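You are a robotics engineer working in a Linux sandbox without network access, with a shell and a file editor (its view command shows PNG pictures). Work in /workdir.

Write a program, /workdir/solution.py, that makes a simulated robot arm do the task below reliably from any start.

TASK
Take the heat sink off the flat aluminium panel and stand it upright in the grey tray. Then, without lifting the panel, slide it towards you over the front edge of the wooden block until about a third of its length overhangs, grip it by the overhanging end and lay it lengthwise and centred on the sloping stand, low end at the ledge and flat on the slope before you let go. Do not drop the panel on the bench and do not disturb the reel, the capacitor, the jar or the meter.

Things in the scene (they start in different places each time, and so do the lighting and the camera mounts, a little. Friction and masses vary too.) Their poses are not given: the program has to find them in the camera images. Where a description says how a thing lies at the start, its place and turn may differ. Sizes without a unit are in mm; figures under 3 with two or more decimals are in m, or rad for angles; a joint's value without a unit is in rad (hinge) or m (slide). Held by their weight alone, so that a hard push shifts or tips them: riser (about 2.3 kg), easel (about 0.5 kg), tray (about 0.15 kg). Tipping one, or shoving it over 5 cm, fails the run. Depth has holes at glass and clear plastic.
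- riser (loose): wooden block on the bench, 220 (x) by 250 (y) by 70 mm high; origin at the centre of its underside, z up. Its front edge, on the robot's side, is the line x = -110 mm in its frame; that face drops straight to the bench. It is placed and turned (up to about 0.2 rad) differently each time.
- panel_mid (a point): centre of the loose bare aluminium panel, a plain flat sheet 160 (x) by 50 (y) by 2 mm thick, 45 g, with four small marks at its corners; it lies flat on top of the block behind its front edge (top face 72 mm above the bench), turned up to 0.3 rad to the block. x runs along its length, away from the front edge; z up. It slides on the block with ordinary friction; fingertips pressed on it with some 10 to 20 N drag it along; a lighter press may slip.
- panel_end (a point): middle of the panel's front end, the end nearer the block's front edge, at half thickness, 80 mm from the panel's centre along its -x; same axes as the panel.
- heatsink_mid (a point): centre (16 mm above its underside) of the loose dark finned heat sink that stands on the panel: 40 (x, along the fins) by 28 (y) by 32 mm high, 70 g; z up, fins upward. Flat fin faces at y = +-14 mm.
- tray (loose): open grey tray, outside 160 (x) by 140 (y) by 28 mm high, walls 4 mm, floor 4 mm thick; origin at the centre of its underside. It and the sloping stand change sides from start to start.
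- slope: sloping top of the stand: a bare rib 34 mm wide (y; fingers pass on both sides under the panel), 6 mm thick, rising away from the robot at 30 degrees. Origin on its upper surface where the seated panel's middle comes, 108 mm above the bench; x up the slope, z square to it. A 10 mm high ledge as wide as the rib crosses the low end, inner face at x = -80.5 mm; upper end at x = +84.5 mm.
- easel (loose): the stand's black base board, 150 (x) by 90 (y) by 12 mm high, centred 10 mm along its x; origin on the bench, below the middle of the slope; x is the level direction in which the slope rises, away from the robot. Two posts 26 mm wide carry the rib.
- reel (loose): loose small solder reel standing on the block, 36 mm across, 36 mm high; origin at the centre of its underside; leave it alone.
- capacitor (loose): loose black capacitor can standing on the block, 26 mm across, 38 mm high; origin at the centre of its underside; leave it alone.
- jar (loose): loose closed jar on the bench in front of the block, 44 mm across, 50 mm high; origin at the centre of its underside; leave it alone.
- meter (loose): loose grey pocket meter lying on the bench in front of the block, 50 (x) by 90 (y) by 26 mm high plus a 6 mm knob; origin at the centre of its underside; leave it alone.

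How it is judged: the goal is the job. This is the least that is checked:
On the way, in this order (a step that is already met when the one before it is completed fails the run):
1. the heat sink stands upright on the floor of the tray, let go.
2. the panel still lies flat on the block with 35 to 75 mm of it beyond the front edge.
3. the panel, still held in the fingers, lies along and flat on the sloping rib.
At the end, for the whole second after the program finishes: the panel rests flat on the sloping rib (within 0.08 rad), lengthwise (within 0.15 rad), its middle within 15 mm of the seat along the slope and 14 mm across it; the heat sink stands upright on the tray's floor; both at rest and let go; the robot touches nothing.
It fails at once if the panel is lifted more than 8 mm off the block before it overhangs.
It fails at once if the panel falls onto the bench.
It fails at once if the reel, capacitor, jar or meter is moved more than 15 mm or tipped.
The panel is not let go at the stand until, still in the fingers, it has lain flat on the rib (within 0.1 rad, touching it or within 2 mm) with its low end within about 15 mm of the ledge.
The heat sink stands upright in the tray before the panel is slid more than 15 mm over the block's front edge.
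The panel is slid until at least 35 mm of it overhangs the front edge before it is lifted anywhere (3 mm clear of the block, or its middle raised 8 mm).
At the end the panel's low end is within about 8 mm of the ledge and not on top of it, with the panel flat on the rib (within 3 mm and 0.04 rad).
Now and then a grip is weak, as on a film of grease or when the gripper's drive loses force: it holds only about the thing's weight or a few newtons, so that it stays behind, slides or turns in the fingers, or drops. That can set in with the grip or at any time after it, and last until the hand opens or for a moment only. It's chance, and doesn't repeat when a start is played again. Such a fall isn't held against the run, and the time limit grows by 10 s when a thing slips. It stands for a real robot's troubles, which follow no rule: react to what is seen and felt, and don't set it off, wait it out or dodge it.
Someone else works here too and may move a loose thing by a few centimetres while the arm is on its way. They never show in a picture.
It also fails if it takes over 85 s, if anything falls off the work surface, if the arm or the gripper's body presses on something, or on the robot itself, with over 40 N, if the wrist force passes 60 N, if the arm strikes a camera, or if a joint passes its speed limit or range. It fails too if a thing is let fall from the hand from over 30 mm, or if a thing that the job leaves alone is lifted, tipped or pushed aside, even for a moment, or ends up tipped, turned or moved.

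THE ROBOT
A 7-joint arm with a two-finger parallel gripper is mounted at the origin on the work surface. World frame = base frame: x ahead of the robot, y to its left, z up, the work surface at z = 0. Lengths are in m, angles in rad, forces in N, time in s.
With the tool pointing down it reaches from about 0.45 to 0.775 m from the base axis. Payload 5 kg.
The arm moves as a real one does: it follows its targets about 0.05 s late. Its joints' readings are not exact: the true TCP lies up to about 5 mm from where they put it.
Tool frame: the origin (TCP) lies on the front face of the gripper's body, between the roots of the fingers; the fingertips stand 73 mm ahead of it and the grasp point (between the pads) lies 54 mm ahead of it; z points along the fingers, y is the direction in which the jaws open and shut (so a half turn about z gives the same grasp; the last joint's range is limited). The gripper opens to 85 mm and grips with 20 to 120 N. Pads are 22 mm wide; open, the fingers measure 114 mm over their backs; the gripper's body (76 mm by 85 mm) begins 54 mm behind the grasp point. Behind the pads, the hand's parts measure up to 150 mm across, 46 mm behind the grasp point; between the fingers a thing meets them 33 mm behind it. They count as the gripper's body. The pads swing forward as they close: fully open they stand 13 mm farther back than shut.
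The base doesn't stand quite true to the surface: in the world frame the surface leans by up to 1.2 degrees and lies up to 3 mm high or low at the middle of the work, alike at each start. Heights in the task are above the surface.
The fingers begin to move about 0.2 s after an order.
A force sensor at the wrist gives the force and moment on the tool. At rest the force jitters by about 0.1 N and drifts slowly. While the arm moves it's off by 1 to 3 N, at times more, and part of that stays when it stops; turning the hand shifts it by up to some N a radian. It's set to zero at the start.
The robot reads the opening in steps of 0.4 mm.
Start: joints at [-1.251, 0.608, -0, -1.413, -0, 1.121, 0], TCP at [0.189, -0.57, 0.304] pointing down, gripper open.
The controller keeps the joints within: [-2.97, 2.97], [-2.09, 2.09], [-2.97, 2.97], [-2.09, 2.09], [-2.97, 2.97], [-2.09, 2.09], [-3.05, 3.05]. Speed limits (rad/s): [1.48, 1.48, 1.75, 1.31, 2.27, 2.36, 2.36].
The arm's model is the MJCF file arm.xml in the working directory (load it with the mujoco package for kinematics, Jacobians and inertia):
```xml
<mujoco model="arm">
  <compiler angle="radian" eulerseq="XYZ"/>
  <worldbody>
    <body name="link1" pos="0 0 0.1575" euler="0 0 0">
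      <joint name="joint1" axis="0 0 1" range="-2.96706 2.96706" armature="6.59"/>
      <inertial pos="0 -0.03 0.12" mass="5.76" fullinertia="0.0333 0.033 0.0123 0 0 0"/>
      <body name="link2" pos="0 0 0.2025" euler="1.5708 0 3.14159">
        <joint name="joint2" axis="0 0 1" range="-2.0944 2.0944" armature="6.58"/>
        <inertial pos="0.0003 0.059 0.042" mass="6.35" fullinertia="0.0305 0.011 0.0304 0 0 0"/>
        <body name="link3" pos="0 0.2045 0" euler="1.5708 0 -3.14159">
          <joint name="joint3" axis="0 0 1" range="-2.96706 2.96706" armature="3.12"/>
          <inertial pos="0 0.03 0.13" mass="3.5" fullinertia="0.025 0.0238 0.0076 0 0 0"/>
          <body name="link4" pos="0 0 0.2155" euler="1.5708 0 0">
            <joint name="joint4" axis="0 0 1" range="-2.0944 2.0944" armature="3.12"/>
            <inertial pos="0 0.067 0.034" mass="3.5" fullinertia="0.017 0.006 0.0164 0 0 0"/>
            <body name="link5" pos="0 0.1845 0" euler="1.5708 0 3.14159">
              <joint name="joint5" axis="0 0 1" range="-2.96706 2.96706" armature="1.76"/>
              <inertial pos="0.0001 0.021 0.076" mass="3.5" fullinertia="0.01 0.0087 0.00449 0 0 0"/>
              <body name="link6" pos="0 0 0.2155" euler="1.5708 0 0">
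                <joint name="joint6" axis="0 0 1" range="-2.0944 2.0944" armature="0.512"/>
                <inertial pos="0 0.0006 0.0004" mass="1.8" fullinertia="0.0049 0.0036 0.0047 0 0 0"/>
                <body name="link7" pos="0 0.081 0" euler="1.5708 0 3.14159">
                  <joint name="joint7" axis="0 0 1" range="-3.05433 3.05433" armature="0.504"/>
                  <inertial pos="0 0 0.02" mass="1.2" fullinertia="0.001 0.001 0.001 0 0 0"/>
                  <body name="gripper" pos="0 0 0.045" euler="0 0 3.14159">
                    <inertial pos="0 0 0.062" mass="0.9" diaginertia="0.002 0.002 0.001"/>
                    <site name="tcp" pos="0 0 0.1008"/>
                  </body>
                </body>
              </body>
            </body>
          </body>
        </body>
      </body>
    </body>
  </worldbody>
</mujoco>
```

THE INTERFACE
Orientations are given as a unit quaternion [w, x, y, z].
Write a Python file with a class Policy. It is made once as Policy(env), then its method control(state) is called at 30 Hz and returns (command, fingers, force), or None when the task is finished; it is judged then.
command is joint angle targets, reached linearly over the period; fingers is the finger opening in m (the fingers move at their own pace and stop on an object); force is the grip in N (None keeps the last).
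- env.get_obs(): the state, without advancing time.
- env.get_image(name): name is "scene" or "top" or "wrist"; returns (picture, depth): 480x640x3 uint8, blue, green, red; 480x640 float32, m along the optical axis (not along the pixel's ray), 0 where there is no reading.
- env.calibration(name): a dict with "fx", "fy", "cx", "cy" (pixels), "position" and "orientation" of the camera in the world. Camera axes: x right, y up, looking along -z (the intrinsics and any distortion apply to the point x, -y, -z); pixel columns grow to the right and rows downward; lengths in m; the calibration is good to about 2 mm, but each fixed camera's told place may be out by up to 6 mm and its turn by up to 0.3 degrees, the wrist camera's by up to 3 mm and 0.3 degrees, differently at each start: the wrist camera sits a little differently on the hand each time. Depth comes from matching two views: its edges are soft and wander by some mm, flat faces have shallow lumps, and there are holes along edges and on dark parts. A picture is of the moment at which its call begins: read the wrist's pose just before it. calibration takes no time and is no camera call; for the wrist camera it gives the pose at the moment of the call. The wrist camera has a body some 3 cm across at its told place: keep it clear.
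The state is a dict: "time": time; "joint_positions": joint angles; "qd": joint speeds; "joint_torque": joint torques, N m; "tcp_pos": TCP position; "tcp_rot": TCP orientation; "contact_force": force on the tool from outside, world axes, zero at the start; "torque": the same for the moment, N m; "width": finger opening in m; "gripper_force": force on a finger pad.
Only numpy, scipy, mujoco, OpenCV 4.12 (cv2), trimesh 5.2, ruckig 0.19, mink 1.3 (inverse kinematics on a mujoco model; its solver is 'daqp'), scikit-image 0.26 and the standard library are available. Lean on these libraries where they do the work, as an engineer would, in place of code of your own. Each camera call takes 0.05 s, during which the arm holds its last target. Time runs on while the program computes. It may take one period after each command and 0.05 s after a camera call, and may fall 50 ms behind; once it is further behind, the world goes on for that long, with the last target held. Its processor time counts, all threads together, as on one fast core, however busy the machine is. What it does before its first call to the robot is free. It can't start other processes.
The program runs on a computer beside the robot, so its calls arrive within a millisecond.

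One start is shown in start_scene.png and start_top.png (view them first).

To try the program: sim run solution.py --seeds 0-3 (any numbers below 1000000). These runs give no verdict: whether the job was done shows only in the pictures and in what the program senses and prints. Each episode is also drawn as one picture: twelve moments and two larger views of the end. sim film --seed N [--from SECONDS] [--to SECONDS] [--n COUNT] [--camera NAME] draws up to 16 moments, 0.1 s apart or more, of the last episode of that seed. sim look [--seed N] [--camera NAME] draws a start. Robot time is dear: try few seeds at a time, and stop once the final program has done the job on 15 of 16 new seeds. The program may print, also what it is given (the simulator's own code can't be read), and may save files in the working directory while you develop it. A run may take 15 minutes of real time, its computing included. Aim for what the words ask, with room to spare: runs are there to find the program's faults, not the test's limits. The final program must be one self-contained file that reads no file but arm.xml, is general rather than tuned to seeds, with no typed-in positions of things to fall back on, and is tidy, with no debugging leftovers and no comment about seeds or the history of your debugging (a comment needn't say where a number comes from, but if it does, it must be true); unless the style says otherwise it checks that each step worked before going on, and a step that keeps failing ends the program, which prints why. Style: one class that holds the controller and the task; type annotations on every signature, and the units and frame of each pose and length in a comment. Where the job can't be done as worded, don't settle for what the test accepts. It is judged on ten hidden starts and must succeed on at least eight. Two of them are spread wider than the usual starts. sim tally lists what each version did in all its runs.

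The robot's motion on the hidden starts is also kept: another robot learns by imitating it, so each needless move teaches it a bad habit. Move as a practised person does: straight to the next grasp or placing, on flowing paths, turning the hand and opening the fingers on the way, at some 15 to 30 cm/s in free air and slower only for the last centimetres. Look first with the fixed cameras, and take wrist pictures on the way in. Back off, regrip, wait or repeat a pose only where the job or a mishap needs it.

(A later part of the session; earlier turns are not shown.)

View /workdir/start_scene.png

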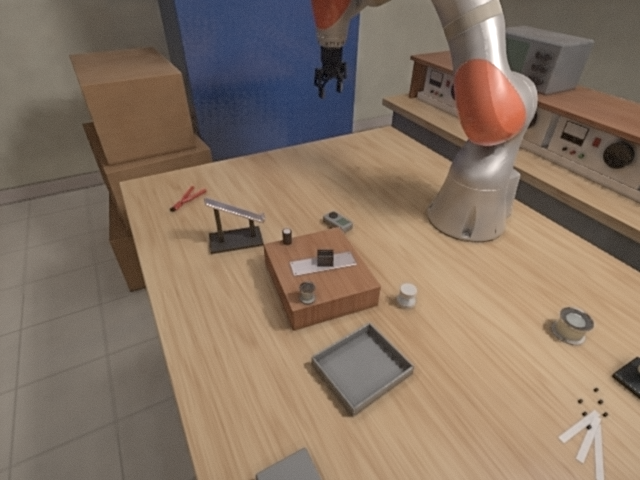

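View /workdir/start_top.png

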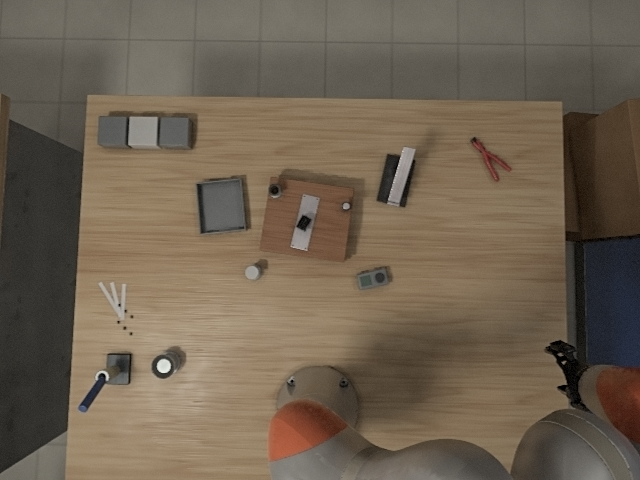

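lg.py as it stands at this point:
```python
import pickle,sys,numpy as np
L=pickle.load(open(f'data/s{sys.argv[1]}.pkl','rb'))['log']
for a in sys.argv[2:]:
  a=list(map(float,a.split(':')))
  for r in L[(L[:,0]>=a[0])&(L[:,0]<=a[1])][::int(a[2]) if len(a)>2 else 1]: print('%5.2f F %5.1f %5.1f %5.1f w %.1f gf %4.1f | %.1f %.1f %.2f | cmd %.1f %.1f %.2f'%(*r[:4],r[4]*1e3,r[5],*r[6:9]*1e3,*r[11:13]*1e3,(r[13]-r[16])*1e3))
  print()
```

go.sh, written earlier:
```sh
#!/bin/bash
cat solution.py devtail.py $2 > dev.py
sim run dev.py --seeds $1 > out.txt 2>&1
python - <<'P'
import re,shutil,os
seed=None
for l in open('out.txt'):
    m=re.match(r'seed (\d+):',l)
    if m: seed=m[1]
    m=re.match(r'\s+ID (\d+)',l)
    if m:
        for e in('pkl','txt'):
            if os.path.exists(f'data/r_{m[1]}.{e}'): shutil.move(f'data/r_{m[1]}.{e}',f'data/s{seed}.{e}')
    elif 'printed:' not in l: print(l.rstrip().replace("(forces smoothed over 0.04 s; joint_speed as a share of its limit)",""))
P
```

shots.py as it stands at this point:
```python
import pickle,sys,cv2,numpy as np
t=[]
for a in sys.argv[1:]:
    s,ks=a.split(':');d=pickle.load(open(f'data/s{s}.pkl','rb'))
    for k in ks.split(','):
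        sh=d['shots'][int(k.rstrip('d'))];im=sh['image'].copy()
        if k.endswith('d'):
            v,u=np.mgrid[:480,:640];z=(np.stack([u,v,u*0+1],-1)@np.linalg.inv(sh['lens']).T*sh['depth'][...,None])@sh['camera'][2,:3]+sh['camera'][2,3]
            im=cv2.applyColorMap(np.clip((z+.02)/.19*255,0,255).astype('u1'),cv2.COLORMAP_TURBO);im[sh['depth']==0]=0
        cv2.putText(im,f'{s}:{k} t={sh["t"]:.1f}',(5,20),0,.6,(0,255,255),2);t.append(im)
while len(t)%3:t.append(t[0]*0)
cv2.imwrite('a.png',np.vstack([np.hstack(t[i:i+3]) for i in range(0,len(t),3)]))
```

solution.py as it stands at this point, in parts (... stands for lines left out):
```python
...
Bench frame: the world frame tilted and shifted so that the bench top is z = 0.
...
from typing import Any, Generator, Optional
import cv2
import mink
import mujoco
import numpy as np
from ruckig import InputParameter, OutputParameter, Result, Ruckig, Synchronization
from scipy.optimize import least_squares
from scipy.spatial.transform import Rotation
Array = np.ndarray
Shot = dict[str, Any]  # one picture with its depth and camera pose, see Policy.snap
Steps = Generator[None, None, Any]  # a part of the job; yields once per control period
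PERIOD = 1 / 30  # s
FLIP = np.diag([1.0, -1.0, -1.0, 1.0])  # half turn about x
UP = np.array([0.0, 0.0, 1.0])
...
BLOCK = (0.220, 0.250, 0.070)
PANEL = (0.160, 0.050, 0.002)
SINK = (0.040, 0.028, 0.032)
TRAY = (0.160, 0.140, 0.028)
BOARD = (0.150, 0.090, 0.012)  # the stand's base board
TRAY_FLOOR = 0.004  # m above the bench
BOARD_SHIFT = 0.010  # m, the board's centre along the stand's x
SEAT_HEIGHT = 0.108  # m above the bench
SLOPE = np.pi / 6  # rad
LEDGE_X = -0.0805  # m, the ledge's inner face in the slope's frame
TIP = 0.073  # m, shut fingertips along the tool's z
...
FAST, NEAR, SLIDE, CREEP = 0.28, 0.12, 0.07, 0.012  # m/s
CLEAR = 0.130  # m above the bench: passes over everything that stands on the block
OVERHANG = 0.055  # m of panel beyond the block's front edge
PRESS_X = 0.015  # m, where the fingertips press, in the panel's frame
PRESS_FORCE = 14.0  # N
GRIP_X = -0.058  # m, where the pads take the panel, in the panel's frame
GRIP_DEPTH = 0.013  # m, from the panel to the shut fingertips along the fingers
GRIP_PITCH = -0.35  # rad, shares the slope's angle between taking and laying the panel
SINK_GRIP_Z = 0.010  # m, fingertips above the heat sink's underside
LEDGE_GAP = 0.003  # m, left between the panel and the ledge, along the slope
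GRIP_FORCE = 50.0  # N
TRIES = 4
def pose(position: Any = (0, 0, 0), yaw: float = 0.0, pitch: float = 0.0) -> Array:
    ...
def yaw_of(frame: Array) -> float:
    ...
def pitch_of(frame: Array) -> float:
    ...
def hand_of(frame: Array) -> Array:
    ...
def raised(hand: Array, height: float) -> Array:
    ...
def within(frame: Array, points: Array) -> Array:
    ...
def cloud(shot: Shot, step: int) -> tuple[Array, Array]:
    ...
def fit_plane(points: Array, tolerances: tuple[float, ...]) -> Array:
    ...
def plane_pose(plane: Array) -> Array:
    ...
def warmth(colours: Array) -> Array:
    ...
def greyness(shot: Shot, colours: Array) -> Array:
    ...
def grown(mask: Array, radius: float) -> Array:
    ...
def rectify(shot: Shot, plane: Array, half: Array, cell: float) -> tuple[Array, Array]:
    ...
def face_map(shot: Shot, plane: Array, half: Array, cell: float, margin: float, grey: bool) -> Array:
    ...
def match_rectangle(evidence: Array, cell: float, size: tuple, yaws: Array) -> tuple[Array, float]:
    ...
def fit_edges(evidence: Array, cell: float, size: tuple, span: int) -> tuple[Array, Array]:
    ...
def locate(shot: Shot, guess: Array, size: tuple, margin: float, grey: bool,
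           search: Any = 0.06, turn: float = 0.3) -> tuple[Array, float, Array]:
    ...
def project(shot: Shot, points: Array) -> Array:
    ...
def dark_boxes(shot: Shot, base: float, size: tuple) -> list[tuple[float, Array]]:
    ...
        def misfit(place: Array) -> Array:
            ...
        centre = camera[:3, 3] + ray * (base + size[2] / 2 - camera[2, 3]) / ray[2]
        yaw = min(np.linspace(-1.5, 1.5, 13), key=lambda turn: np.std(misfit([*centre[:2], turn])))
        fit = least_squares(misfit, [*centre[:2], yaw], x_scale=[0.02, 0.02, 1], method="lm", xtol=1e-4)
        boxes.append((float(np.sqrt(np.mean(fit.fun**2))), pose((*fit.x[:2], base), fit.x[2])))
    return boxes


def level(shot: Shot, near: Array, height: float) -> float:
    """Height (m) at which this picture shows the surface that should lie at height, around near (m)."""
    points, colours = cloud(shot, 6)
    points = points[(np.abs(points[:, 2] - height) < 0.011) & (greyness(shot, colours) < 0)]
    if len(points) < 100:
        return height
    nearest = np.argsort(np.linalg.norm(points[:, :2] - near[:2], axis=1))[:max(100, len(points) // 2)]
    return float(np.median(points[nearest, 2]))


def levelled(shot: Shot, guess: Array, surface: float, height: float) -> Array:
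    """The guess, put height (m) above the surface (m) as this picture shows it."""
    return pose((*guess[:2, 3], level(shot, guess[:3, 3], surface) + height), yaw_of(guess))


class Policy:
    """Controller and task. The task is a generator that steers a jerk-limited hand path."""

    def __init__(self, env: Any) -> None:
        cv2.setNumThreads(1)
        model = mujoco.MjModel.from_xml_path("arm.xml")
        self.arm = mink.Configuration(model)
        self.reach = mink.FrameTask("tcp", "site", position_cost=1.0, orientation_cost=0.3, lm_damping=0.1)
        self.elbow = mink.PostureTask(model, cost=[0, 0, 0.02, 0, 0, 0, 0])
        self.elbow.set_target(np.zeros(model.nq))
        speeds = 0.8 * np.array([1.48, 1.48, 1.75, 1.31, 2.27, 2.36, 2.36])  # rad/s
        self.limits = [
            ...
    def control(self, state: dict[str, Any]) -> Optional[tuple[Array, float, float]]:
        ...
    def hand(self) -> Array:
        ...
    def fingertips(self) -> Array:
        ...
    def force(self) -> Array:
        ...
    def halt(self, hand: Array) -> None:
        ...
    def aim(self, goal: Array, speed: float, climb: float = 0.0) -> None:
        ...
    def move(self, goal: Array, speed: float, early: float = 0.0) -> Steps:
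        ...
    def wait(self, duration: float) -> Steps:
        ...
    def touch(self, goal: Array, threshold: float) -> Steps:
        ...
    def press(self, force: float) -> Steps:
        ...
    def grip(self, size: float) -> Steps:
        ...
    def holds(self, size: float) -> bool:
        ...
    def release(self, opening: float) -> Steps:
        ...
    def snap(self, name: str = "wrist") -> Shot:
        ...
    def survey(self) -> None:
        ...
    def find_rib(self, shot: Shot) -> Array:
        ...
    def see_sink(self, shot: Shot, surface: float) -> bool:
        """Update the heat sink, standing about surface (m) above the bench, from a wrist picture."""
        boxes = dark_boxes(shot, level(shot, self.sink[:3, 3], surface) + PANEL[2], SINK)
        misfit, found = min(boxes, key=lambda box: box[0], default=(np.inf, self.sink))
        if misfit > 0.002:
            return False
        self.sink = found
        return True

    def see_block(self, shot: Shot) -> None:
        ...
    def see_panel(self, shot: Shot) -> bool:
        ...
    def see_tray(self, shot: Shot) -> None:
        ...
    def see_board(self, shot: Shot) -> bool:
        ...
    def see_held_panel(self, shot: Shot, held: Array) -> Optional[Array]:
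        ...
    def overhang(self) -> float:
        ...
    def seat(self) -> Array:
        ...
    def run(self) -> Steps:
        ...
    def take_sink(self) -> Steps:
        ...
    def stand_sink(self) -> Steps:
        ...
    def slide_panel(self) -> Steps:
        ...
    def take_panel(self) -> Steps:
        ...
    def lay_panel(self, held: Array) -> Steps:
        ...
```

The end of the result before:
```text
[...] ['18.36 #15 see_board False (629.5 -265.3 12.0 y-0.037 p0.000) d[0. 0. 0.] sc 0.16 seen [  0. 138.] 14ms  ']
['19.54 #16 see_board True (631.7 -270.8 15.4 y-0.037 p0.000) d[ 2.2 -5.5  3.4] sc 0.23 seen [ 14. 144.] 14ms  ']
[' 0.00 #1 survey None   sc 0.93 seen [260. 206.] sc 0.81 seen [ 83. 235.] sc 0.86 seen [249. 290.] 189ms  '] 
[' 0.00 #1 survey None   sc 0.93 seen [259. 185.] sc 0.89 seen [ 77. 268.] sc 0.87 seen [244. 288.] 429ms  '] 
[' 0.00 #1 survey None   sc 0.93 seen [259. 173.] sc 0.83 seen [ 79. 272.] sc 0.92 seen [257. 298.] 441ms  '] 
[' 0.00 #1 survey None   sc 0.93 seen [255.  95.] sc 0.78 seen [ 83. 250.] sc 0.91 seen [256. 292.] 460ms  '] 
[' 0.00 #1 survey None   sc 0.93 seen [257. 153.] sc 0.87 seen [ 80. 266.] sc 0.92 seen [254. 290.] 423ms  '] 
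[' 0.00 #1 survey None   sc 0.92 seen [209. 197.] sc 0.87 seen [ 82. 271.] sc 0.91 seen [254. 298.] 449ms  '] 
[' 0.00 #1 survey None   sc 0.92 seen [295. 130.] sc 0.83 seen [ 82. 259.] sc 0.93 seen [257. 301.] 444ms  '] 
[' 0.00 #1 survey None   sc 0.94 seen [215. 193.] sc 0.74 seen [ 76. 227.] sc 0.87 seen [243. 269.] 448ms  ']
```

```bash
cd /workdir; ./go.sh 2-5 | grep -v drawn; for i in 2 3 4 5; do echo == $i; grep -v '>>\|survey\|None w' data/s$i.txt; done
```

```text
seed 2: ran (20.69 s, 0.09 s of it while the program computed)
  peaks : {'wrist_N': 25.58, 'joint_speed': 0.43}; upsets: ['tray was moved 19 mm at 5.8 s']
seed 3: ran (21.56 s, 0.09 s of it while the program computed)
  peaks : {'wrist_N': 16.75, 'joint_speed': 0.55}; upsets: ['tray was moved 25 mm at 5.5 s']
seed 4: ran (14.53 s, 0.1 s of it while the program computed)
  peaks : {'wrist_N': 44.72, 'joint_speed': 0.41}
    Stopped at 13.2 s: the hand ran into something
seed 5: ran (22.49 s, 0.09 s of it while the program computed)
  peaks : {'wrist_N': 19.21, 'joint_speed': 0.58}
4 run
== 2
 3.02 #2 see_sink True (638.3 29.8 71.8 y0.010 p0.000) d[-4.5  2.3 -0.2] 7.23@[588. -71.] 0.75@[638.  30.] 6.32@[648. 131.] 11ms  
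 3.64 #3 see_sink True (637.9 29.4 71.9 y-0.000 p-0.000) d[-0.4 -0.4  0.1] 0.57@[638.  29.] 6.07@[647. 131.] 8ms  
 4.59 << grip True w 26.9 gf 50.9 F [0.  0.4 4. ]
 6.09 #4 see_tray None (594.7 265.2 14.9 y-0.204 p0.000) d[ 4.6 -3.7 -1.1] sc 0.81 seen [138. 158.] 15ms  
 6.78 #5 see_tray None (595.4 263.0 14.8 y-0.205 p0.000) d[ 0.7 -2.2 -0.1] sc 0.65 seen [138. 157.] 15ms  
 7.69 << touch True w 26.9 gf 52.6 F [-3.9 -1.1 18.3]
 9.78 #7 see_block None (607.9 30.3 69.9 y-0.158 p0.000) d[-7.  -0.9 -0.1] sc 0.62 seen [58. 88.] 15ms  
 9.78 #7 see_panel True (613.8 27.3 71.9 y0.131 p0.000) d[-8.9  0.1 -0.1] sc 0.66 seen [ 55. 189.] 11ms OH -39.6 
10.32 #8 see_panel True (613.8 28.2 72.0 y0.125 p0.000) d[0.  0.9 0.1] sc 0.59 seen [ 47. 193.] 11ms OH -39.4 
11.11 << touch True w 14.0 gf 10.7 F [-4.6  0.3 21.7]
12.84 #9 see_panel True (521.6 42.9 72.0 y0.124 p0.000) d[ 1.  -0.2  0. ] sc 0.50 seen [ 47. 150.] 11ms OH 54.0 
13.96 #10 see_block None (609.2 25.1 71.2 y-0.159 p0.000) d[ 1.3 -5.3  1.2] sc 0.20 seen [61.  0.] 12ms  
13.96 #10 see_panel True (520.5 43.0 73.3 y0.123 p0.000) d[-1.1  0.1  1.3] sc 0.78 seen [ 46. 258.] 12ms OH 57.3 
14.94 << grip True w 47.8 gf 51.0 F [0.  0.6 1.8]
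15.41 #11 see_held_panel  (55.2 -0.3 33.3 y0.007 p0.339)  sc 0.62 seen [ 44. 176.] 4ms  vs seat (-21.2 320.7 19.0 y0.348 p-0.411)
15.41 << take_panel  w 47.8 gf 51.4 F [-0.   0.1  0.4]
16.96 #12 see_board True (458.7 -274.0 12.7 y-0.261 p0.000) d[-12.2   2.4   0.7] sc 0.25 seen [ 16. 145.] 11ms  
16.96 #12 see_held_panel  (55.7 0.1 33.6 y0.004 p0.339)  sc 0.63 seen [ 46. 163.] 8ms  vs seat (42.3 -3.1 43.1 y0.008 p-0.014)
17.48 #13 see_board True (462.1 -274.4 12.6 y-0.261 p0.000) d[ 3.3 -0.4 -0.1] sc 0.27 seen [ 12. 144.] 15ms  
17.48 #13 see_held_panel  (55.1 0.1 33.4 y0.011 p0.340)  sc 0.63 seen [ 45. 167.] 8ms  vs seat (15.6 -4.6 24.6 y0.005 p0.001)
18.16 << touch True w 47.8 gf 52.5 F [-4.1  1.8 12.9]
18.16 #14 see_held_panel  (36.7 -0.1 26.8 y0.007 p0.336)  sc 0.65 seen [  1. 162.] 7ms  vs seat (-19.7 -0.1 0.8 y0.004 p-0.003)
19.34 #15 see_board True (462.4 -274.6 12.9 y-0.261 p0.000) d[ 0.3 -0.2  0.2] sc 0.25 seen [ 18. 145.] 11ms  
== 3
 3.12 #2 see_sink True (707.0 26.2 71.7 y-0.374 p-0.000) d[ 1.8  7.7 -0.3] 0.78@[707.  26.] 8.25@[757. 130.] 7.37@[758. -85.] 11ms  
 3.74 #3 see_sink True (707.0 25.4 71.7 y-0.403 p-0.000) d[-0.  -0.8  0. ] 0.50@[707.  25.] 7.98@[755. 122.] 1.90@[748. -95.] 7ms  
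 4.69 << grip True w 26.9 gf 50.2 F [-0.4  0.1  3.7]
 6.36 #4 see_tray None (615.0 340.5 16.0 y0.021 p0.000) d[-17.5  34.5   0. ] sc 0.61 seen [137. 110.] 18ms  
 7.08 #5 see_tray None (615.7 329.8 16.2 y0.018 p0.000) d[  0.8 -10.8   0.1] sc 0.59 seen [138. 150.] 20ms  
 7.96 << touch True w 26.9 gf 51.5 F [-2.  -1.  14.6]
10.34 #7 see_block None (682.0 17.3 69.5 y0.038 p0.000) d[ 3.2  5.8 -0.5] sc 0.63 seen [51. 68.] 12ms  
10.34 #7 see_panel True (684.5 25.6 71.5 y-0.087 p0.000) d[-2.6  7.4 -0.5] sc 0.69 seen [ 55. 209.] 13ms OH -33.5 
10.89 #8 see_panel True (684.8 25.4 71.8 y-0.088 p0.000) d[ 0.2 -0.2  0.3] sc 0.60 seen [ 47. 187.] 16ms OH -33.7 
11.78 << touch True w 14.0 gf 7.8 F [-3.4 -0.1 15.6]
13.44 #9 see_panel True (597.0 21.7 72.0 y-0.087 p0.000) d[ 1.  -0.3  0.1] sc 0.50 seen [ 47. 145.] 11ms OH 54.1 
14.56 #10 see_block None (684.7 18.5 70.3 y0.046 p0.000) d[2.7 1.2 0.7] sc 0.23 seen [45. 10.] 11ms  
14.56 #10 see_panel True (596.1 22.1 72.2 y-0.088 p0.000) d[-0.9  0.4  0.3] sc 0.78 seen [ 46. 263.] 11ms OH 57.6 
15.54 << grip True w 47.8 gf 51.0 F [-0.3 -0.2  1.8]
16.01 #11 see_held_panel  (55.2 -0.2 33.4 y0.004 p0.339)  sc 0.62 seen [ 45. 170.] 8ms  vs seat (-42.5 369.9 30.2 y0.119 p-0.441)
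16.01 << take_panel  w 47.8 gf 51.4 F [-0.5 -0.5 -0.4]
17.79 #12 see_board True (567.5 -344.8 11.6 y-0.190 p0.000) d[-3.7  7.5 -0.4] sc 0.29 seen [ 22. 146.] 11ms  
17.79 #12 see_held_panel  (56.2 0.2 33.8 y0.007 p0.339)  sc 0.61 seen [ 45. 150.] 8ms  vs seat (35.5 -10.4 48.4 y-0.024 p-0.017)
18.31 #13 see_board True (570.7 -345.4 11.6 y-0.191 p0.000) d[ 3.2 -0.7 -0. ] sc 0.27 seen [ 12. 146.] 11ms  
18.31 #13 see_held_panel  (56.6 0.2 33.9 y0.007 p0.339)  sc 0.60 seen [ 43. 153.] 7ms  vs seat (15.1 -7.3 26.7 y-0.015 p0.000)
19.02 << touch True w 47.8 gf 52.0 F [-1.9  0.4  5. ]
19.02 #14 see_held_panel  (36.4 0.1 26.7 y0.004 p0.334)  sc 0.65 seen [  0. 157.] 7ms  vs seat (-20.8 -0.1 0.4 y-0.005 p-0.005)
20.21 #15 see_board True (571.1 -345.4 11.2 y-0.189 p0.000) d[ 0.4 -0.  -0.3] sc 0.25 seen [ 15. 146.] 11ms  
== 4
 3.07 #2 see_sink True (622.8 64.5 67.6 y0.263 p0.000) d[ 4.1  5.6 -4.4] 7.23@[578. -56.] 0.67@[623.  65.] 5.44@[662. 143.] 8ms  
 3.75 #3 see_sink True (623.1 63.9 67.8 y0.247 p0.000) d[ 0.3 -0.6  0.2] 0.68@[623.  64.] 4.81@[661. 140.] 7ms  
 4.70 << grip True w 27.3 gf 50.5 F [ 1.5 -0.5  3.8]
 6.33 #4 see_tray None (500.1 319.6 11.1 y-0.003 p0.000) d[-2.9  4.1 -4.9] sc 0.78 seen [138. 158.] 16ms  
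 7.05 #5 see_tray None (501.6 318.6 11.1 y-0.004 p0.000) d[ 1.4 -1.   0.1] sc 0.63 seen [138. 158.] 15ms  
 7.93 << touch True w 27.3 gf 52.4 F [-0.5 -0.9 17.4]
10.12 #7 see_block None (573.6 50.4 65.6 y-0.163 p0.000) d[ 4.1  1.  -4.4] sc 0.59 seen [54. 70.] 15ms  
10.12 #7 see_panel True (586.6 63.6 67.6 y0.127 p0.000) d[ 4.1  4.5 -4.4] sc 0.73 seen [ 47. 221.] 11ms OH -44.0 
10.73 #8 see_panel True (586.6 63.6 67.7 y0.123 p0.000) d[-0.   0.   0.2] sc 0.59 seen [ 47. 183.] 11ms OH -43.9 
11.35 << touch True w 14.0 gf 19.4 F [-7.9 -1.1 38.7]
13.15 #9 see_panel True (491.8 79.7 67.6 y0.122 p0.000) d[ 2.8  0.  -0.1] sc 0.49 seen [ 47. 143.] 13ms OH 52.3 
== 5
 3.16 #2 see_sink True (717.7 28.4 69.0 y-0.129 p-0.000) d[ 3.2  2.6 -3. ] 8.15@[692. 121.] 0.87@[718.  28.] 6.23@[719. -89.] 12ms  
 3.81 #3 see_sink True (717.9 28.5 69.0 y-0.122 p-0.000) d[ 0.1  0.1 -0.1] 6.65@[683. 121.] 0.81@[718.  29.] 4ms  
 4.76 << grip True w 26.9 gf 50.5 F [-0.1 -0.5  3.8]
 6.99 #4 see_tray None (492.0 -350.4 12.4 y-0.154 p0.000) d[ 3.9  5.9 -3.6] sc 0.66 seen [138. 158.] 15ms  
 7.67 #5 see_tray None (492.9 -348.8 12.3 y-0.154 p0.000) d[ 0.9  1.6 -0.1] sc 0.63 seen [138. 139.] 16ms  
 8.62 << touch True w 26.9 gf 52.0 F [-3.5  0.3 12.6]
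11.38 #7 see_block None (684.0 17.2 66.9 y-0.078 p0.000) d[ 3.8 -0.3 -3.1] sc 0.69 seen [117.  78.] 12ms  
11.38 #7 see_panel True (702.9 29.1 69.0 y-0.147 p0.000) d[ 0.5  3.4 -3. ] sc 0.79 seen [ 47. 239.] 11ms OH -48.1 
11.96 #8 see_panel True (702.9 29.1 68.9 y-0.146 p0.000) d[-0.  -0.1 -0.1] sc 0.57 seen [ 47. 176.] 12ms OH -48.1 
12.68 << touch True w 14.0 gf 4.8 F [-1.1  0.   7.9]
14.54 #9 see_panel True (601.1 36.9 68.7 y-0.145 p0.000) d[ 1.  -0.2 -0.3] sc 0.50 seen [ 47. 138.] 12ms OH 54.0 
15.66 #10 see_block None (686.4 17.1 66.5 y-0.078 p0.000) d[ 2.4 -0.1 -0.4] sc 0.22 seen [57. 22.] 14ms  
15.66 #10 see_panel True (600.4 36.9 68.5 y-0.144 p0.000) d[-0.7  0.1 -0.2] sc 0.76 seen [ 46. 252.] 13ms OH 57.1 
16.64 << grip True w 47.8 gf 51.0 F [ 0.2 -0.8  2.4]
17.11 #11 see_held_panel  (55.1 -0.4 33.2 y0.009 p0.344)  sc 0.61 seen [ 41. 166.] 8ms  vs seat (106.9 -268.1 -60.6 y0.127 p-0.435)
17.11 << take_panel  w 47.8 gf 51.4 F [ 0.4 -0.6  0.2]
18.56 #12 see_board True (560.8 323.7 9.4 y-0.268 p0.000) d[-5.4 -2.4 -2.6] sc 0.26 seen [ 16. 145.] 11ms  
18.56 #12 see_held_panel  (55.1 -0.2 33.2 y0.006 p0.345)  sc 0.60 seen [ 42. 141.] 8ms  vs seat (38.9 -13.8 47.5 y-0.010 p-0.018)
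19.11 #13 see_board False (560.8 323.7 9.4 y-0.268 p0.000) d[0. 0. 0.] sc 0.23 seen [  1. 146.] 11ms  
19.11 #13 see_held_panel  (55.1 -0.2 33.2 y0.009 p0.345)  sc 0.60 seen [ 43. 152.] 7ms  vs seat (15.9 -3.1 23.6 y-0.007 p0.001)
19.99 << touch True w 47.8 gf 52.2 F [-1.  -2.2 11.5]
19.99 #14 see_held_panel  (38.2 -0.3 27.1 y0.005 p0.341)  sc 0.63 seen [  0. 158.] 7ms  vs seat (-18.5 -0.2 -1.3 y-0.004 p-0.004)
21.14 #15 see_board True (563.6 322.9 9.3 y-0.267 p0.000) d[ 2.8 -0.7 -0.1] sc 0.26 seen [ 17. 144.] 15ms
```

```bash
cd /workdir; python lg.py 4 10.9:11.6; python lg.py 2 10.85:11.2; cat > o5.py <<'E'
exec(open('off.py').read())
for s in(2,3,5):
  d=pickle.load(open(f'data/s{s}.pkl','rb'));L=d['log']
  for k in range(2,16):
    p,sh=load(s,k);P,c=cloud(sh,4);o=[]
    for h in(0,.07):
        m=(abs(P[:,2]-h)<.01)&(greyness(sh,c)<0)
        if m.sum()>1500:
            Q=within(pose(sh['tips'][:3,3]*[1,1,0],yaw_of(sh['tips'])),P[m]);o.append(np.round(fit_plane(Q,(.003,.001))*1000-[0,0,h*1000],1))
    i=np.searchsorted(L[:,0],sh['t']-1e-6);v=(L[i,6:11]-L[i-1,6:11])*30
    print(s,k,'pitch %.3f'%pitch_of(sh['tips']),'v',np.round(v,2),o)
E
python o5.py
```

```text
10.92 F   1.1   0.1  -0.1 w 14.0 gf  0.0 | 599.9 64.3 93.70 | cmd 600.2 64.6 86.41
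10.95 F   1.5  -0.1   0.6 w 14.0 gf  0.0 | 600.0 64.4 90.74 | cmd 600.4 64.7 83.20
10.98 F   1.5   0.3   0.2 w 14.0 gf  0.0 | 600.2 64.6 87.64 | cmd 600.6 64.8 80.16
11.02 F   1.2   0.1   0.4 w 14.0 gf  0.0 | 600.4 64.7 84.47 | cmd 600.7 65.0 77.44
11.05 F   0.7   0.5  -0.0 w 14.0 gf  0.0 | 600.5 64.8 81.37 | cmd 600.9 65.1 75.26
11.08 F   0.9   0.2  -0.3 w 14.0 gf  0.0 | 600.6 64.9 78.52 | cmd 601.1 65.2 73.73
11.12 F   0.5  -0.2  -0.8 w 14.0 gf  0.0 | 600.8 65.0 76.12 | cmd 601.3 65.3 72.76
11.15 F   1.0  -0.3  -1.0 w 14.0 gf  0.0 | 600.9 65.2 74.29 | cmd 601.4 65.5 72.15
11.18 F   1.0  -0.6  -1.0 w 14.0 gf  0.0 | 601.1 65.3 73.05 | cmd 601.5 65.5 71.72
11.22 F   1.1  -0.1  -0.3 w 14.0 gf  0.0 | 601.2 65.4 72.27 | cmd 601.5 65.5 71.32
11.25 F   1.1  -0.1  -0.3 w 14.0 gf  0.0 | 601.4 65.5 71.77 | cmd 601.5 65.5 70.91
11.28 F  -3.4  -1.1  20.3 w 14.0 gf 10.0 | 601.4 65.5 71.50 | cmd 601.5 65.5 70.51
11.32 F  -5.7  -1.2  28.4 w 14.0 gf 14.3 | 601.6 65.5 71.43 | cmd 601.5 65.5 70.11
11.35 F  -8.1  -1.7  38.6 w 14.0 gf 19.4 | 601.7 65.5 71.33 | cmd 601.5 65.5 70.06
11.38 F  -9.9  -1.6  46.3 w 14.0 gf 23.2 | 601.8 65.5 71.27 | cmd 601.5 65.5 70.11
11.42 F  -9.5  -1.6  44.3 w 14.0 gf 22.2 | 601.9 65.5 71.28 | cmd 601.5 65.5 70.13
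11.45 F  -8.5  -1.4  41.6 w 14.0 gf 20.7 | 601.9 65.5 71.30 | cmd 601.5 65.5 70.12
11.48 F  -8.2  -1.4  40.4 w 14.0 gf 20.2 | 602.0 65.5 71.32 | cmd 601.4 65.5 70.10
11.52 F  -8.3  -1.5  40.7 w 14.0 gf 20.4 | 602.0 65.5 71.32 | cmd 601.2 65.5 70.08
11.55 F  -7.5  -1.7  41.1 w 14.0 gf 20.5 | 601.9 65.5 71.31 | cmd 600.6 65.6 70.06
11.58 F  -4.4  -2.1  39.2 w 14.0 gf 19.6 | 601.9 65.5 71.31 | cmd 599.5 65.8 70.02

10.88 F  -0.3   0.2   0.1 w 14.0 gf  0.0 | 628.7 30.0 75.56 | cmd 628.7 30.0 74.68
10.91 F  -0.1   0.0   0.1 w 14.0 gf  0.0 | 628.7 30.0 75.18 | cmd 628.7 30.0 74.28
10.94 F  -0.2   0.2   0.1 w 14.0 gf  0.0 | 628.7 30.0 74.81 | cmd 628.7 30.0 73.88
10.97 F   0.2   0.3   0.3 w 14.0 gf  0.0 | 628.7 30.0 74.42 | cmd 628.7 30.0 73.47
11.01 F  -0.0   0.1   0.3 w 14.0 gf  0.0 | 628.7 30.0 74.02 | cmd 628.7 30.0 73.07
11.04 F  -0.0   0.4   0.3 w 14.0 gf  0.0 | 628.7 30.0 73.62 | cmd 628.7 30.0 72.66
11.07 F   0.1   0.3   0.3 w 14.0 gf  0.0 | 628.7 30.0 73.23 | cmd 628.7 30.0 72.26
11.11 F  -4.8  -0.1  21.7 w 14.0 gf 10.7 | 628.8 30.0 72.99 | cmd 628.7 30.0 72.35
11.14 F  -6.2  -0.3  26.0 w 14.0 gf 13.2 | 628.9 30.0 72.95 | cmd 628.7 30.0 72.50
11.18 F  -4.9  -0.2  20.8 w 14.0 gf 10.4 | 628.9 30.0 73.00 | cmd 628.7 30.0 72.58

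2 2 pitch 0.001 v [ 0.15  0.2  -0.03  0.46 -0.  ] [array([-6. , -1.1, -0. ]), array([-5.6, -1.5,  0. ])]
2 3 pitch 0.000 v [-0.    0.   -0.11 -0.21 -0.  ] [array([-8.2, -1.6,  0.1]), array([-5.6, -1.5, -0. ])]
2 4 pitch -0.000 v [-0.04  0.23 -0.    0.    0.  ] [array([-6.9, -3.6, -0.6]), array([ -6.8, -10.6,  -1.5])]
2 5 pitch -0.000 v [-0.   -0.01 -0.21 -0.   -0.  ] [array([-7.3, -3.8, -0.8])]
2 6 pitch 0.000 v [ 0.    0.    0.24 -0.    0.  ] [array([-6.7, -3.6, -0.8])]
2 7 pitch 0.000 v [ 0.03 -0.2   0.    0.09  0.  ] [array([-6.2, -1.6, -0.1]), array([-6.5, -1.6, -0.1])]
2 8 pitch 0.000 v [-0.01  0.   -0.11  0.04  0.  ] [array([-8.1, -1. ,  0.1]), array([-5.9, -1.5, -0. ])]
2 9 pitch 0.002 v [-0.01  0.    0.    0.    0.  ] [array([-6.4, -1.8,  0.2])]
2 10 pitch -0.325 v [-0.08 -0.01 -0.01 -0.   -0.33] [array([-5.2, -0.9,  1.6]), array([-6. , -0.9,  1.6])]
2 11 pitch -0.260 v [0.   0.   0.17 0.   0.39] [array([-5.4, -0.9,  1.3]), array([-2.8, -1.9,  1.2])]
2 12 pitch 0.170 v [-0.03 -0.1   0.   -0.25  0.22] [array([-4. , -2.3,  1. ])]
2 13 pitch 0.185 v [-0.02  0.03 -0.11  0.01 -0.  ] [array([-3.8, -2.2,  0.8])]
2 14 pitch 0.184 v [-0.    0.   -0.01  0.   -0.  ] [array([-3.6, -2.1,  0.9])]
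2 15 pitch 0.185 v [-0.  0.  0. -0. -0.] [array([-3.9, -2.3,  1. ])]
3 2 pitch 0.000 v [ 0.17  0.19 -0.02  0.32 -0.  ] [array([-8.6,  6.4, -0.5]), array([-8. ,  6.4, -0.3])]
3 3 pitch 0.000 v [ 0.01  0.01 -0.1  -0.12 -0.  ] [array([-8.5,  6.1, -0.3]), array([-8.8,  6.2, -0.2])]
3 4 pitch -0.000 v [-0.06  0.23 -0.    0.   -0.  ] [array([-8.8,  4.4,  0.2])]
3 5 pitch -0.000 v [-0.03  0.05 -0.19 -0.   -0.  ] [array([-9.2,  4. ,  0.4])]
3 6 pitch 0.000 v [ 0.    0.    0.25 -0.    0.  ] [array([-9. ,  3.7,  0.5])]
3 7 pitch 0.000 v [ 0.06 -0.2   0.    0.2  -0.  ] [array([-7.9,  7.1, -0.2]), array([-7.8,  7.5, -0.1])]
3 8 pitch -0.000 v [ 0.    0.02 -0.12  0.04 -0.  ] [array([-7.2,  7.2, -0.2]), array([-7.6,  7.8, -0.1])]
3 9 pitch 0.002 v [-0.01 -0.   -0.    0.   -0.  ] [array([-7.4,  7.6,  0.1])]
3 10 pitch -0.325 v [-0.08  0.01 -0.01  0.   -0.33] [array([-6.8,  8.6,  0.6]), array([-6.5,  9. ,  0.6])]
3 11 pitch -0.260 v [ 0.   -0.    0.17 -0.    0.39] [array([-7.5,  8.4,  0.4]), array([-6.3,  8.3,  0.5])]
3 12 pitch 0.168 v [-0.01 -0.11  0.   -0.08  0.21] [array([-5.4,  7.6, -0.6])]
3 13 pitch 0.184 v [-0.01  0.03 -0.11  0.07 -0.  ] [array([-5.5,  7.6, -0.7])]
3 14 pitch 0.184 v [-0.   -0.   -0.01 -0.   -0.  ] [array([-5.2,  7.6, -0.7])]
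3 15 pitch 0.185 v [-0.  0.  0.  0. -0.] [array([-5.8,  7.5, -0.6])]
5 2 pitch 0.001 v [ 0.17  0.2  -0.02  0.36 -0.  ] [array([-2.7,  4.5, -2.9]), array([-2.8,  4.2, -3. ])]
5 3 pitch 0.000 v [ 0.01  0.   -0.11  0.06 -0.  ] [array([-2.3,  4.3, -2.9]), array([-3.3,  4.3, -3. ])]
5 4 pitch 0.000 v [-0.13 -0.2   0.   -0.    0.  ] [array([-0.5,  5.3, -3.4])]
5 5 pitch -0.000 v [ 0.    0.01 -0.22 -0.   -0.  ] [array([-0.3,  5.6, -3.9])]
5 6 pitch 0.000 v [ 0.   -0.    0.24  0.    0.  ] [array([-0.3,  5.5, -3.7])]
5 7 pitch -0.000 v [ 0.13  0.19  0.   -0.01 -0.  ] [array([-2.8,  4.4, -3. ]), array([-2.7,  4.5, -3.1])]
5 8 pitch -0.000 v [ 0.    0.01 -0.11  0.01 -0.  ] [array([-2.6,  4.7, -3. ]), array([-3.2,  4.2, -3.1])]
5 9 pitch 0.002 v [-0.01  0.    0.    0.    0.  ] [array([-2.6,  3.8, -3.3])]
5 10 pitch -0.325 v [-0.08  0.01 -0.01  0.   -0.33] [array([-3.2,  4.9, -3.3]), array([-2.1,  4.8, -3.4])]
5 11 pitch -0.260 v [0.   0.   0.17 0.   0.39] [array([-2.8,  4.6, -3.3]), array([-1.8,  4.2, -3.4])]
5 12 pitch 0.160 v [-0.02  0.11  0.01 -0.11  0.25] [array([-3.3,  0.4, -2.6])]
5 13 pitch 0.179 v [-0.01  0.01 -0.11  0.04 -0.  ] [array([-3.1,  0.3, -2.8])]
5 14 pitch 0.179 v [ 0.    0.   -0.01  0.    0.  ] [array([-3.3,  0.3, -2.8])]
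5 15 pitch 0.179 v [-0. -0.  0. -0. -0.] [array([-3.3,  0.3, -2.6])]
```

```bash
cd /workdir; cat > o6.py <<'E'
exec(open('off.py').read())
T=[]
for s in(2,3):
  g=load(s,15)[0].board
  for k in(12,13,15):
    p,sh=load(s,k);h=np.array([.095,.06]);e=face_map(sh,g,h,.0003,.012,True);im=rectify(sh,g,h,.0003)[0]
    e=cv2.cvtColor(np.nan_to_num(e*127+128,nan=100).astype('u1'),8)
    for x in(im,e):cv2.rectangle(x,(317-250,200-150),(317+250,200+150),(0,0,255))
    T.append(np.vstack([im[220:],e[220:]]))
cv2.imwrite('b.png',np.vstack([np.hstack(T[:3]),np.hstack(T[3:])]))
E
python o6.py
```

View /workdir/b.png

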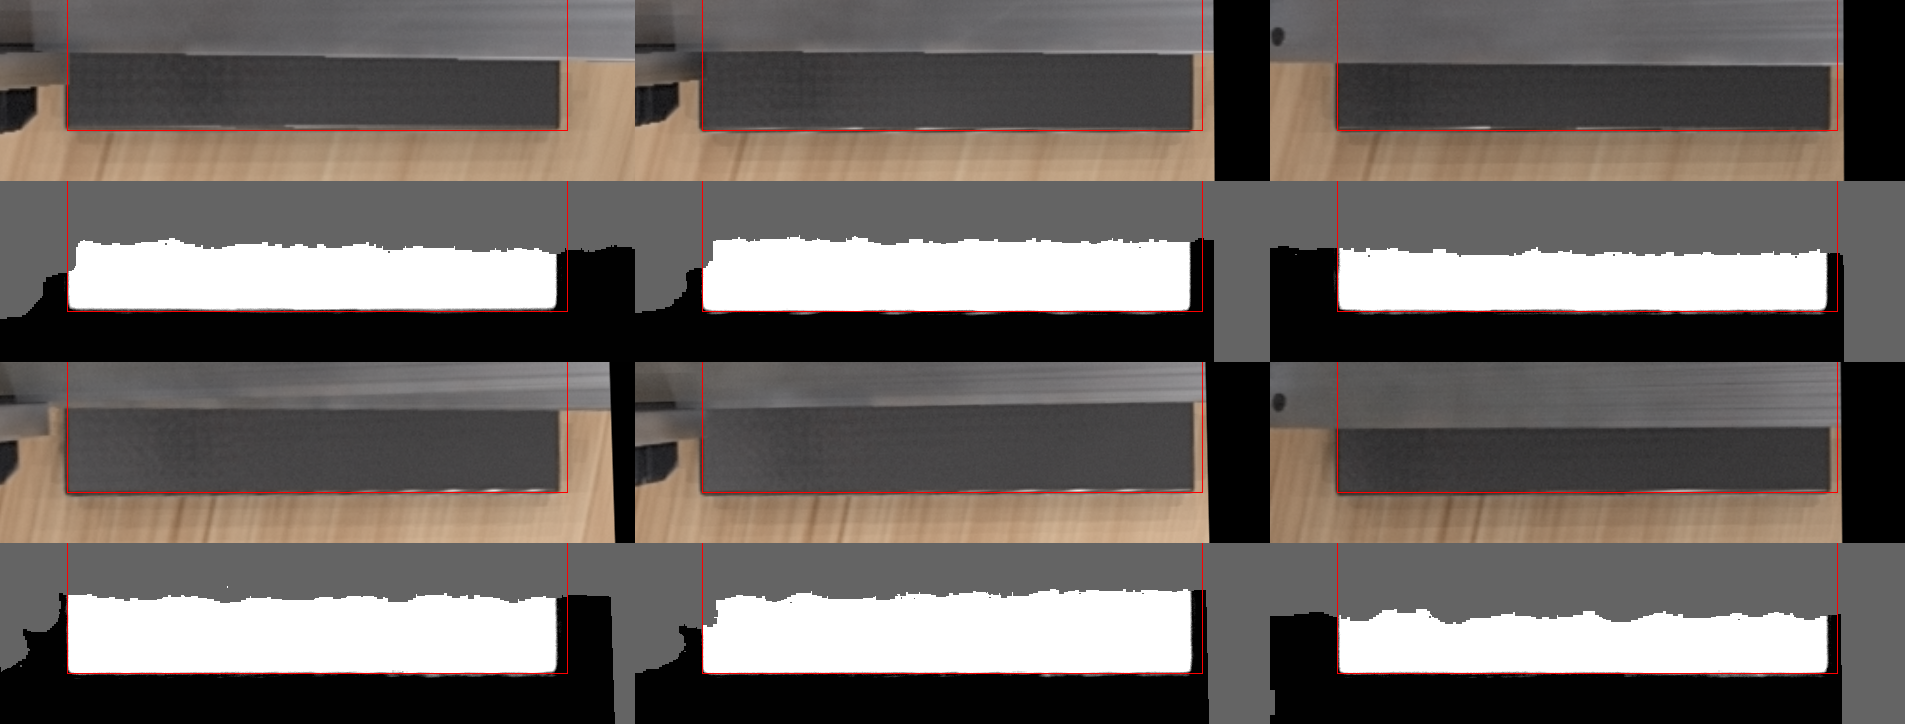

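```bash
cd /workdir; python - <<'E'
s=open('solution.py').read()
a=s.index("def level(shot");b=s.index("class Policy")
s=s[:a]+'''def levelled(shot: Shot, guess: Array, surface: float, height: float) -> Array:
    """The guess, laid height (m) above the wood that this picture shows at about surface (m)."""
    points, colours = cloud(shot, 6)
    flat = pose((*guess[:2, 3], surface), yaw_of(guess))
    points = within(flat, points[greyness(shot, colours) < 0])
    points = points[(np.abs(points[:, 2]) < 0.011) & (np.linalg.norm(points[:, :2], axis=1) < 0.25)]
    if len(points) > 300:
        flat = flat @ plane_pose(fit_plane(points, (0.004, 0.002)))
    return flat @ pose((0, 0, height))


'''+s[b:]
s=s.replace("level(shot, self.sink[:3, 3], surface) + PANEL[2]","levelled(shot, self.sink, surface, PANEL[2])[2, 3]")
open('solution.py','w').write(s)
E
cat > o7.py <<'E'
exec(open('off.py').read())
import glob,per0
def extent(sh,g,size,margin,grey,cell=.0004):
    h=np.array(size[:2])/2+.008;e=face_map(sh,g,h,cell,margin,grey);o=[]
    for ax,G in enumerate((e,e.T)):
        c=G.shape[1]//2;n=round(size[ax]/2/cell);w=int(size[1-ax]/2/cell)-6
        for sg in(-1,1):
            pr=G[G.shape[0]//2-w:G.shape[0]//2+w][:,c+sg*(n+np.arange(-14,15))];k=np.isfinite(pr).all(1)&(pr[:,0]>.3)&(pr[:,-1]<-.3)
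            o.append(np.median((n+pr[k].sum(1)/2)*cell)*1000 if k.sum()>3 else np.nan)
    return np.round(o,1),round(o[0]+o[1],1),round(o[2]+o[3],1)
for s in(2,3,5):
    p,sh=load(s,7);p.see_panel(sh);p.see_block(sh);print('panel',extent(sh,p.panel,PANEL,.008,True),'block',extent(sh,p.block,BLOCK,.02,False))
T=[]
for f in sorted(glob.glob('data/t_*')):
    B,o,rec=pickle.load(open(f,'rb'))
    for k in(4,5):
        n,cal,I,st=rec[k];a=per0.mkshot(cal,*I,B);sh=dict(image=a['im'],depth=a['dep'],lens=a['K'],camera=a['T'],wood=.2,light=170)
        g=levelled(sh,pose((*o['stand'][:2],0),o['stand'][2])@pose((.015,0,0)),0,.012);g=_loc(sh,g,(.147,.087),.012,True)[0];print('board',extent(sh,g,BOARD,.012,True))
        sl=g@pose((-.01,0,.096),pitch=SLOPE);print('rib',extent(sh,sl@pose((0,0,0)),(.169,.034),.008,False));P=within(sl,cloud(sh,2)[0]);P=P[(abs(P)<[.06,.01,.01]).all(1)];print(fit_plane(P,(.002,))*1000)
        im=rectify(sh,sl,np.array([.1,.03]),.0002)[0];cv2.rectangle(im,(500-402,150-85),(500+422,150+85),(0,0,255));T.append(im)
cv2.imwrite('b.png',np.vstack([np.hstack(T[:2]),np.hstack(T[2:])]))
E
python o7.py
```

View /workdir/b.png

```text
panel (array([80.4, 80.1, 25.4, 25.5], dtype=float32), np.float32(160.4), np.float32(51.0)) block (array([106.5, 109.9,   nan, 124.9]), np.float32(216.4), np.float32(nan))
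panel (array([80.3, 80. , 25.2, 25.1], dtype=float32), np.float32(160.3), np.float32(50.3)) block (array([106.7, 110. ,   nan, 125.1]), np.float32(216.7), np.float32(nan))
panel (array([ nan, 80. , 25.1, 25.1]), np.float32(nan), np.float32(50.2)) block (array([  nan, 110. , 121.6, 124.4]), np.float32(nan), np.float32(246.0))
board (array([73.6, 73.5, 43.5,  nan]), np.float32(147.1), np.float32(nan))
rib (array([ nan, 84.8, 17. , 16.5]), np.float32(nan), np.float32(33.5))
[ 2.0429  2.7832 -0.1925]
board (array([73.3, 73.4, 43.4, 43.5], dtype=float32), np.float32(146.7), np.float32(86.9))
rib (array([ nan,  nan, 16.5, 16.1]), nan, np.float32(32.5))
[ 0.6058 -2.1436 -0.1619]
board (array([73.6, 73.6, 43.5,  nan]), np.float32(147.2), np.float32(nan))
rib (array([ nan,  nan, 17.6, 16.2]), nan, np.float32(33.8))
[ 1.9726 -2.5383  0.0574]
board (array([73.8, 73.9, 43.6, 43.5], dtype=float32), np.float32(147.6), np.float32(87.1))
rib (array([ nan,  nan, 16.4, 16.3]), nan, np.float32(32.6))
[ 1.2944  5.1611 -0.1125]
```

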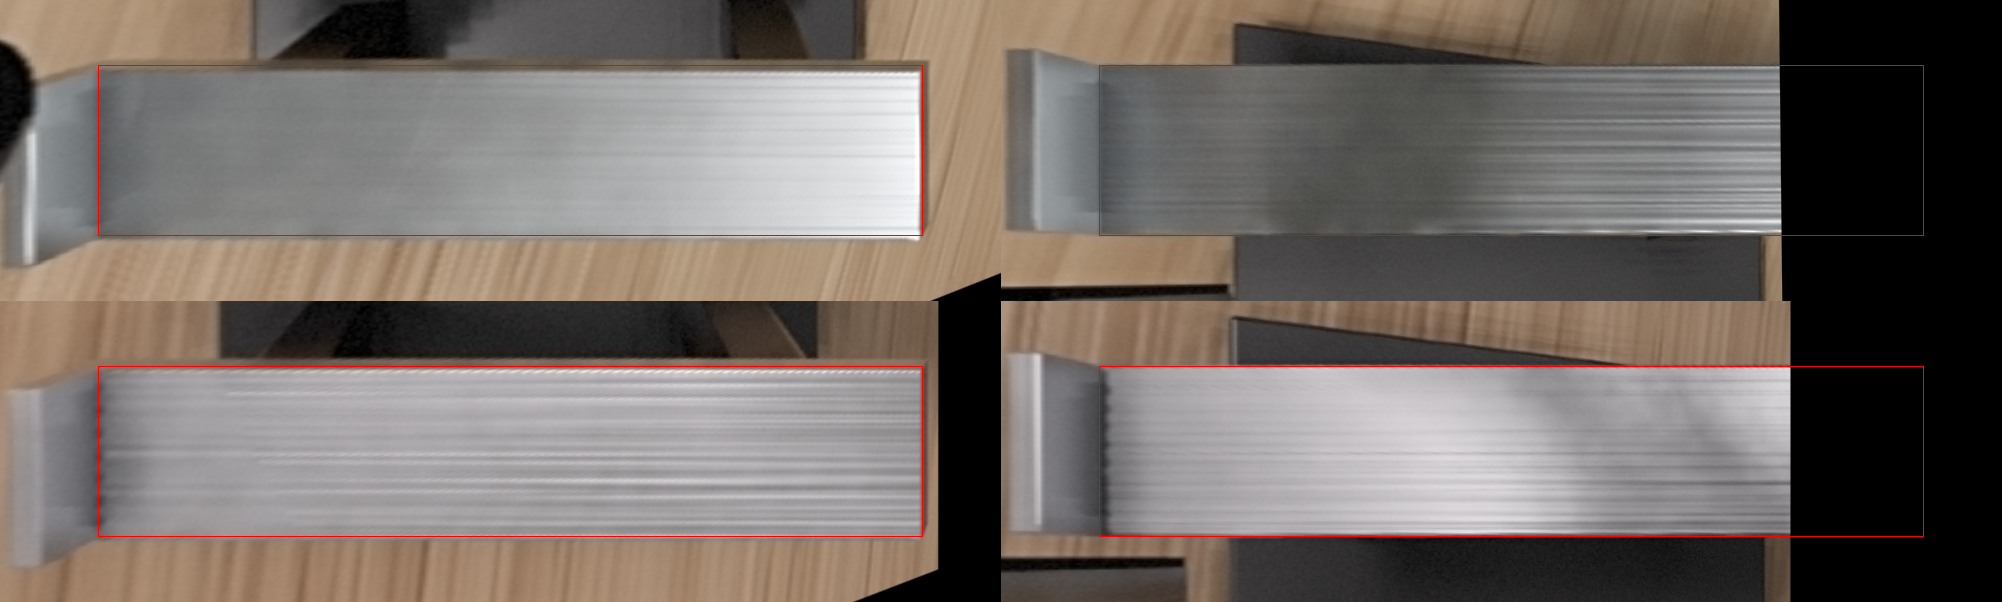

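```bash
cd /workdir; cat > o8.py <<'E'
exec(open('off.py').read())
for s in(2,3,4,5):
    p,sh=load(s,7);p.see_panel(sh);im=cv2.cvtColor(rectify(sh,p.panel,np.array([.08,.025]),.0002)[0],6)
    b=cv2.GaussianBlur(cv2.morphologyEx(im,cv2.MORPH_BLACKHAT,np.ones((31,31))).astype('f4'),(0,0),5);o=[]
    for x0 in(10,740):
        for y0 in(10,190):
            _,m,_,l=cv2.minMaxLoc(b[y0:y0+50,x0:x0+50]);o.append((round((l[0]+x0-400)*.2,1),round((l[1]+y0-125)*.2,1),int(m)))
    print(o)
for s in(1,2,3,5):
    L=pickle.load(open(f'data/s{s}.pkl','rb'))['log'];print(s,'q4 min',L[:,21].min(),L[L[:,21].argmin(),0]);k=(L[:,0]>L[-1,0]-5.2)&(L[:,0]<L[-1,0]-2);print(np.round(L[k][::5,26],2))
E
python o8.py
```

```text
[(-74.4, -19.6, 11), (-78.0, 13.0, 17), (73.8, -19.4, 73), (74.0, 18.6, 71)]
[(-68.8, -23.0, 17), (-68.2, 13.0, 13), (74.0, -19.2, 84), (74.0, 18.8, 94)]
[(-74.8, -23.0, 18), (-78.0, 14.2, 30), (74.0, -19.2, 110), (74.0, 19.0, 101)]
[(-68.4, -13.2, 15), (-68.8, 19.0, 21), (74.0, -19.0, 79), (74.0, 18.8, 89)]
1 q4 min -1.6682839777498464 1.5083
[-0.31 -0.4  -0.34 -0.38 -0.36 -0.37 -0.22 -0.38 -0.4  -0.29 -0.17 -0.17 -0.04  0.11  0.19  0.27  0.27  0.27]
2 q4 min -2.0540136124352646 19.3417
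[-0.35 -0.36 -0.36 -0.37 -0.27 -0.31 -0.39 -0.3  -0.25 -0.16 -0.11 -0.06  0.01  0.05  0.12  0.18  0.23  0.27  0.24]
3 q4 min -1.7134130956728721 1.5917
[-0.37 -0.34 -0.37 -0.27 -0.4  -0.35 -0.33 -0.18 -0.15 -0.11 -0.04 -0.01  0.04  0.08  0.13  0.18  0.23  0.26  0.25]
5 q4 min -1.7075750665938088 1.5917
[-0.35 -0.37 -0.36 -0.37 -0.25 -0.4  -0.36 -0.34 -0.19 -0.13 -0.07 -0.01  0.06  0.13  0.18  0.25  0.27  0.25  0.27]
```

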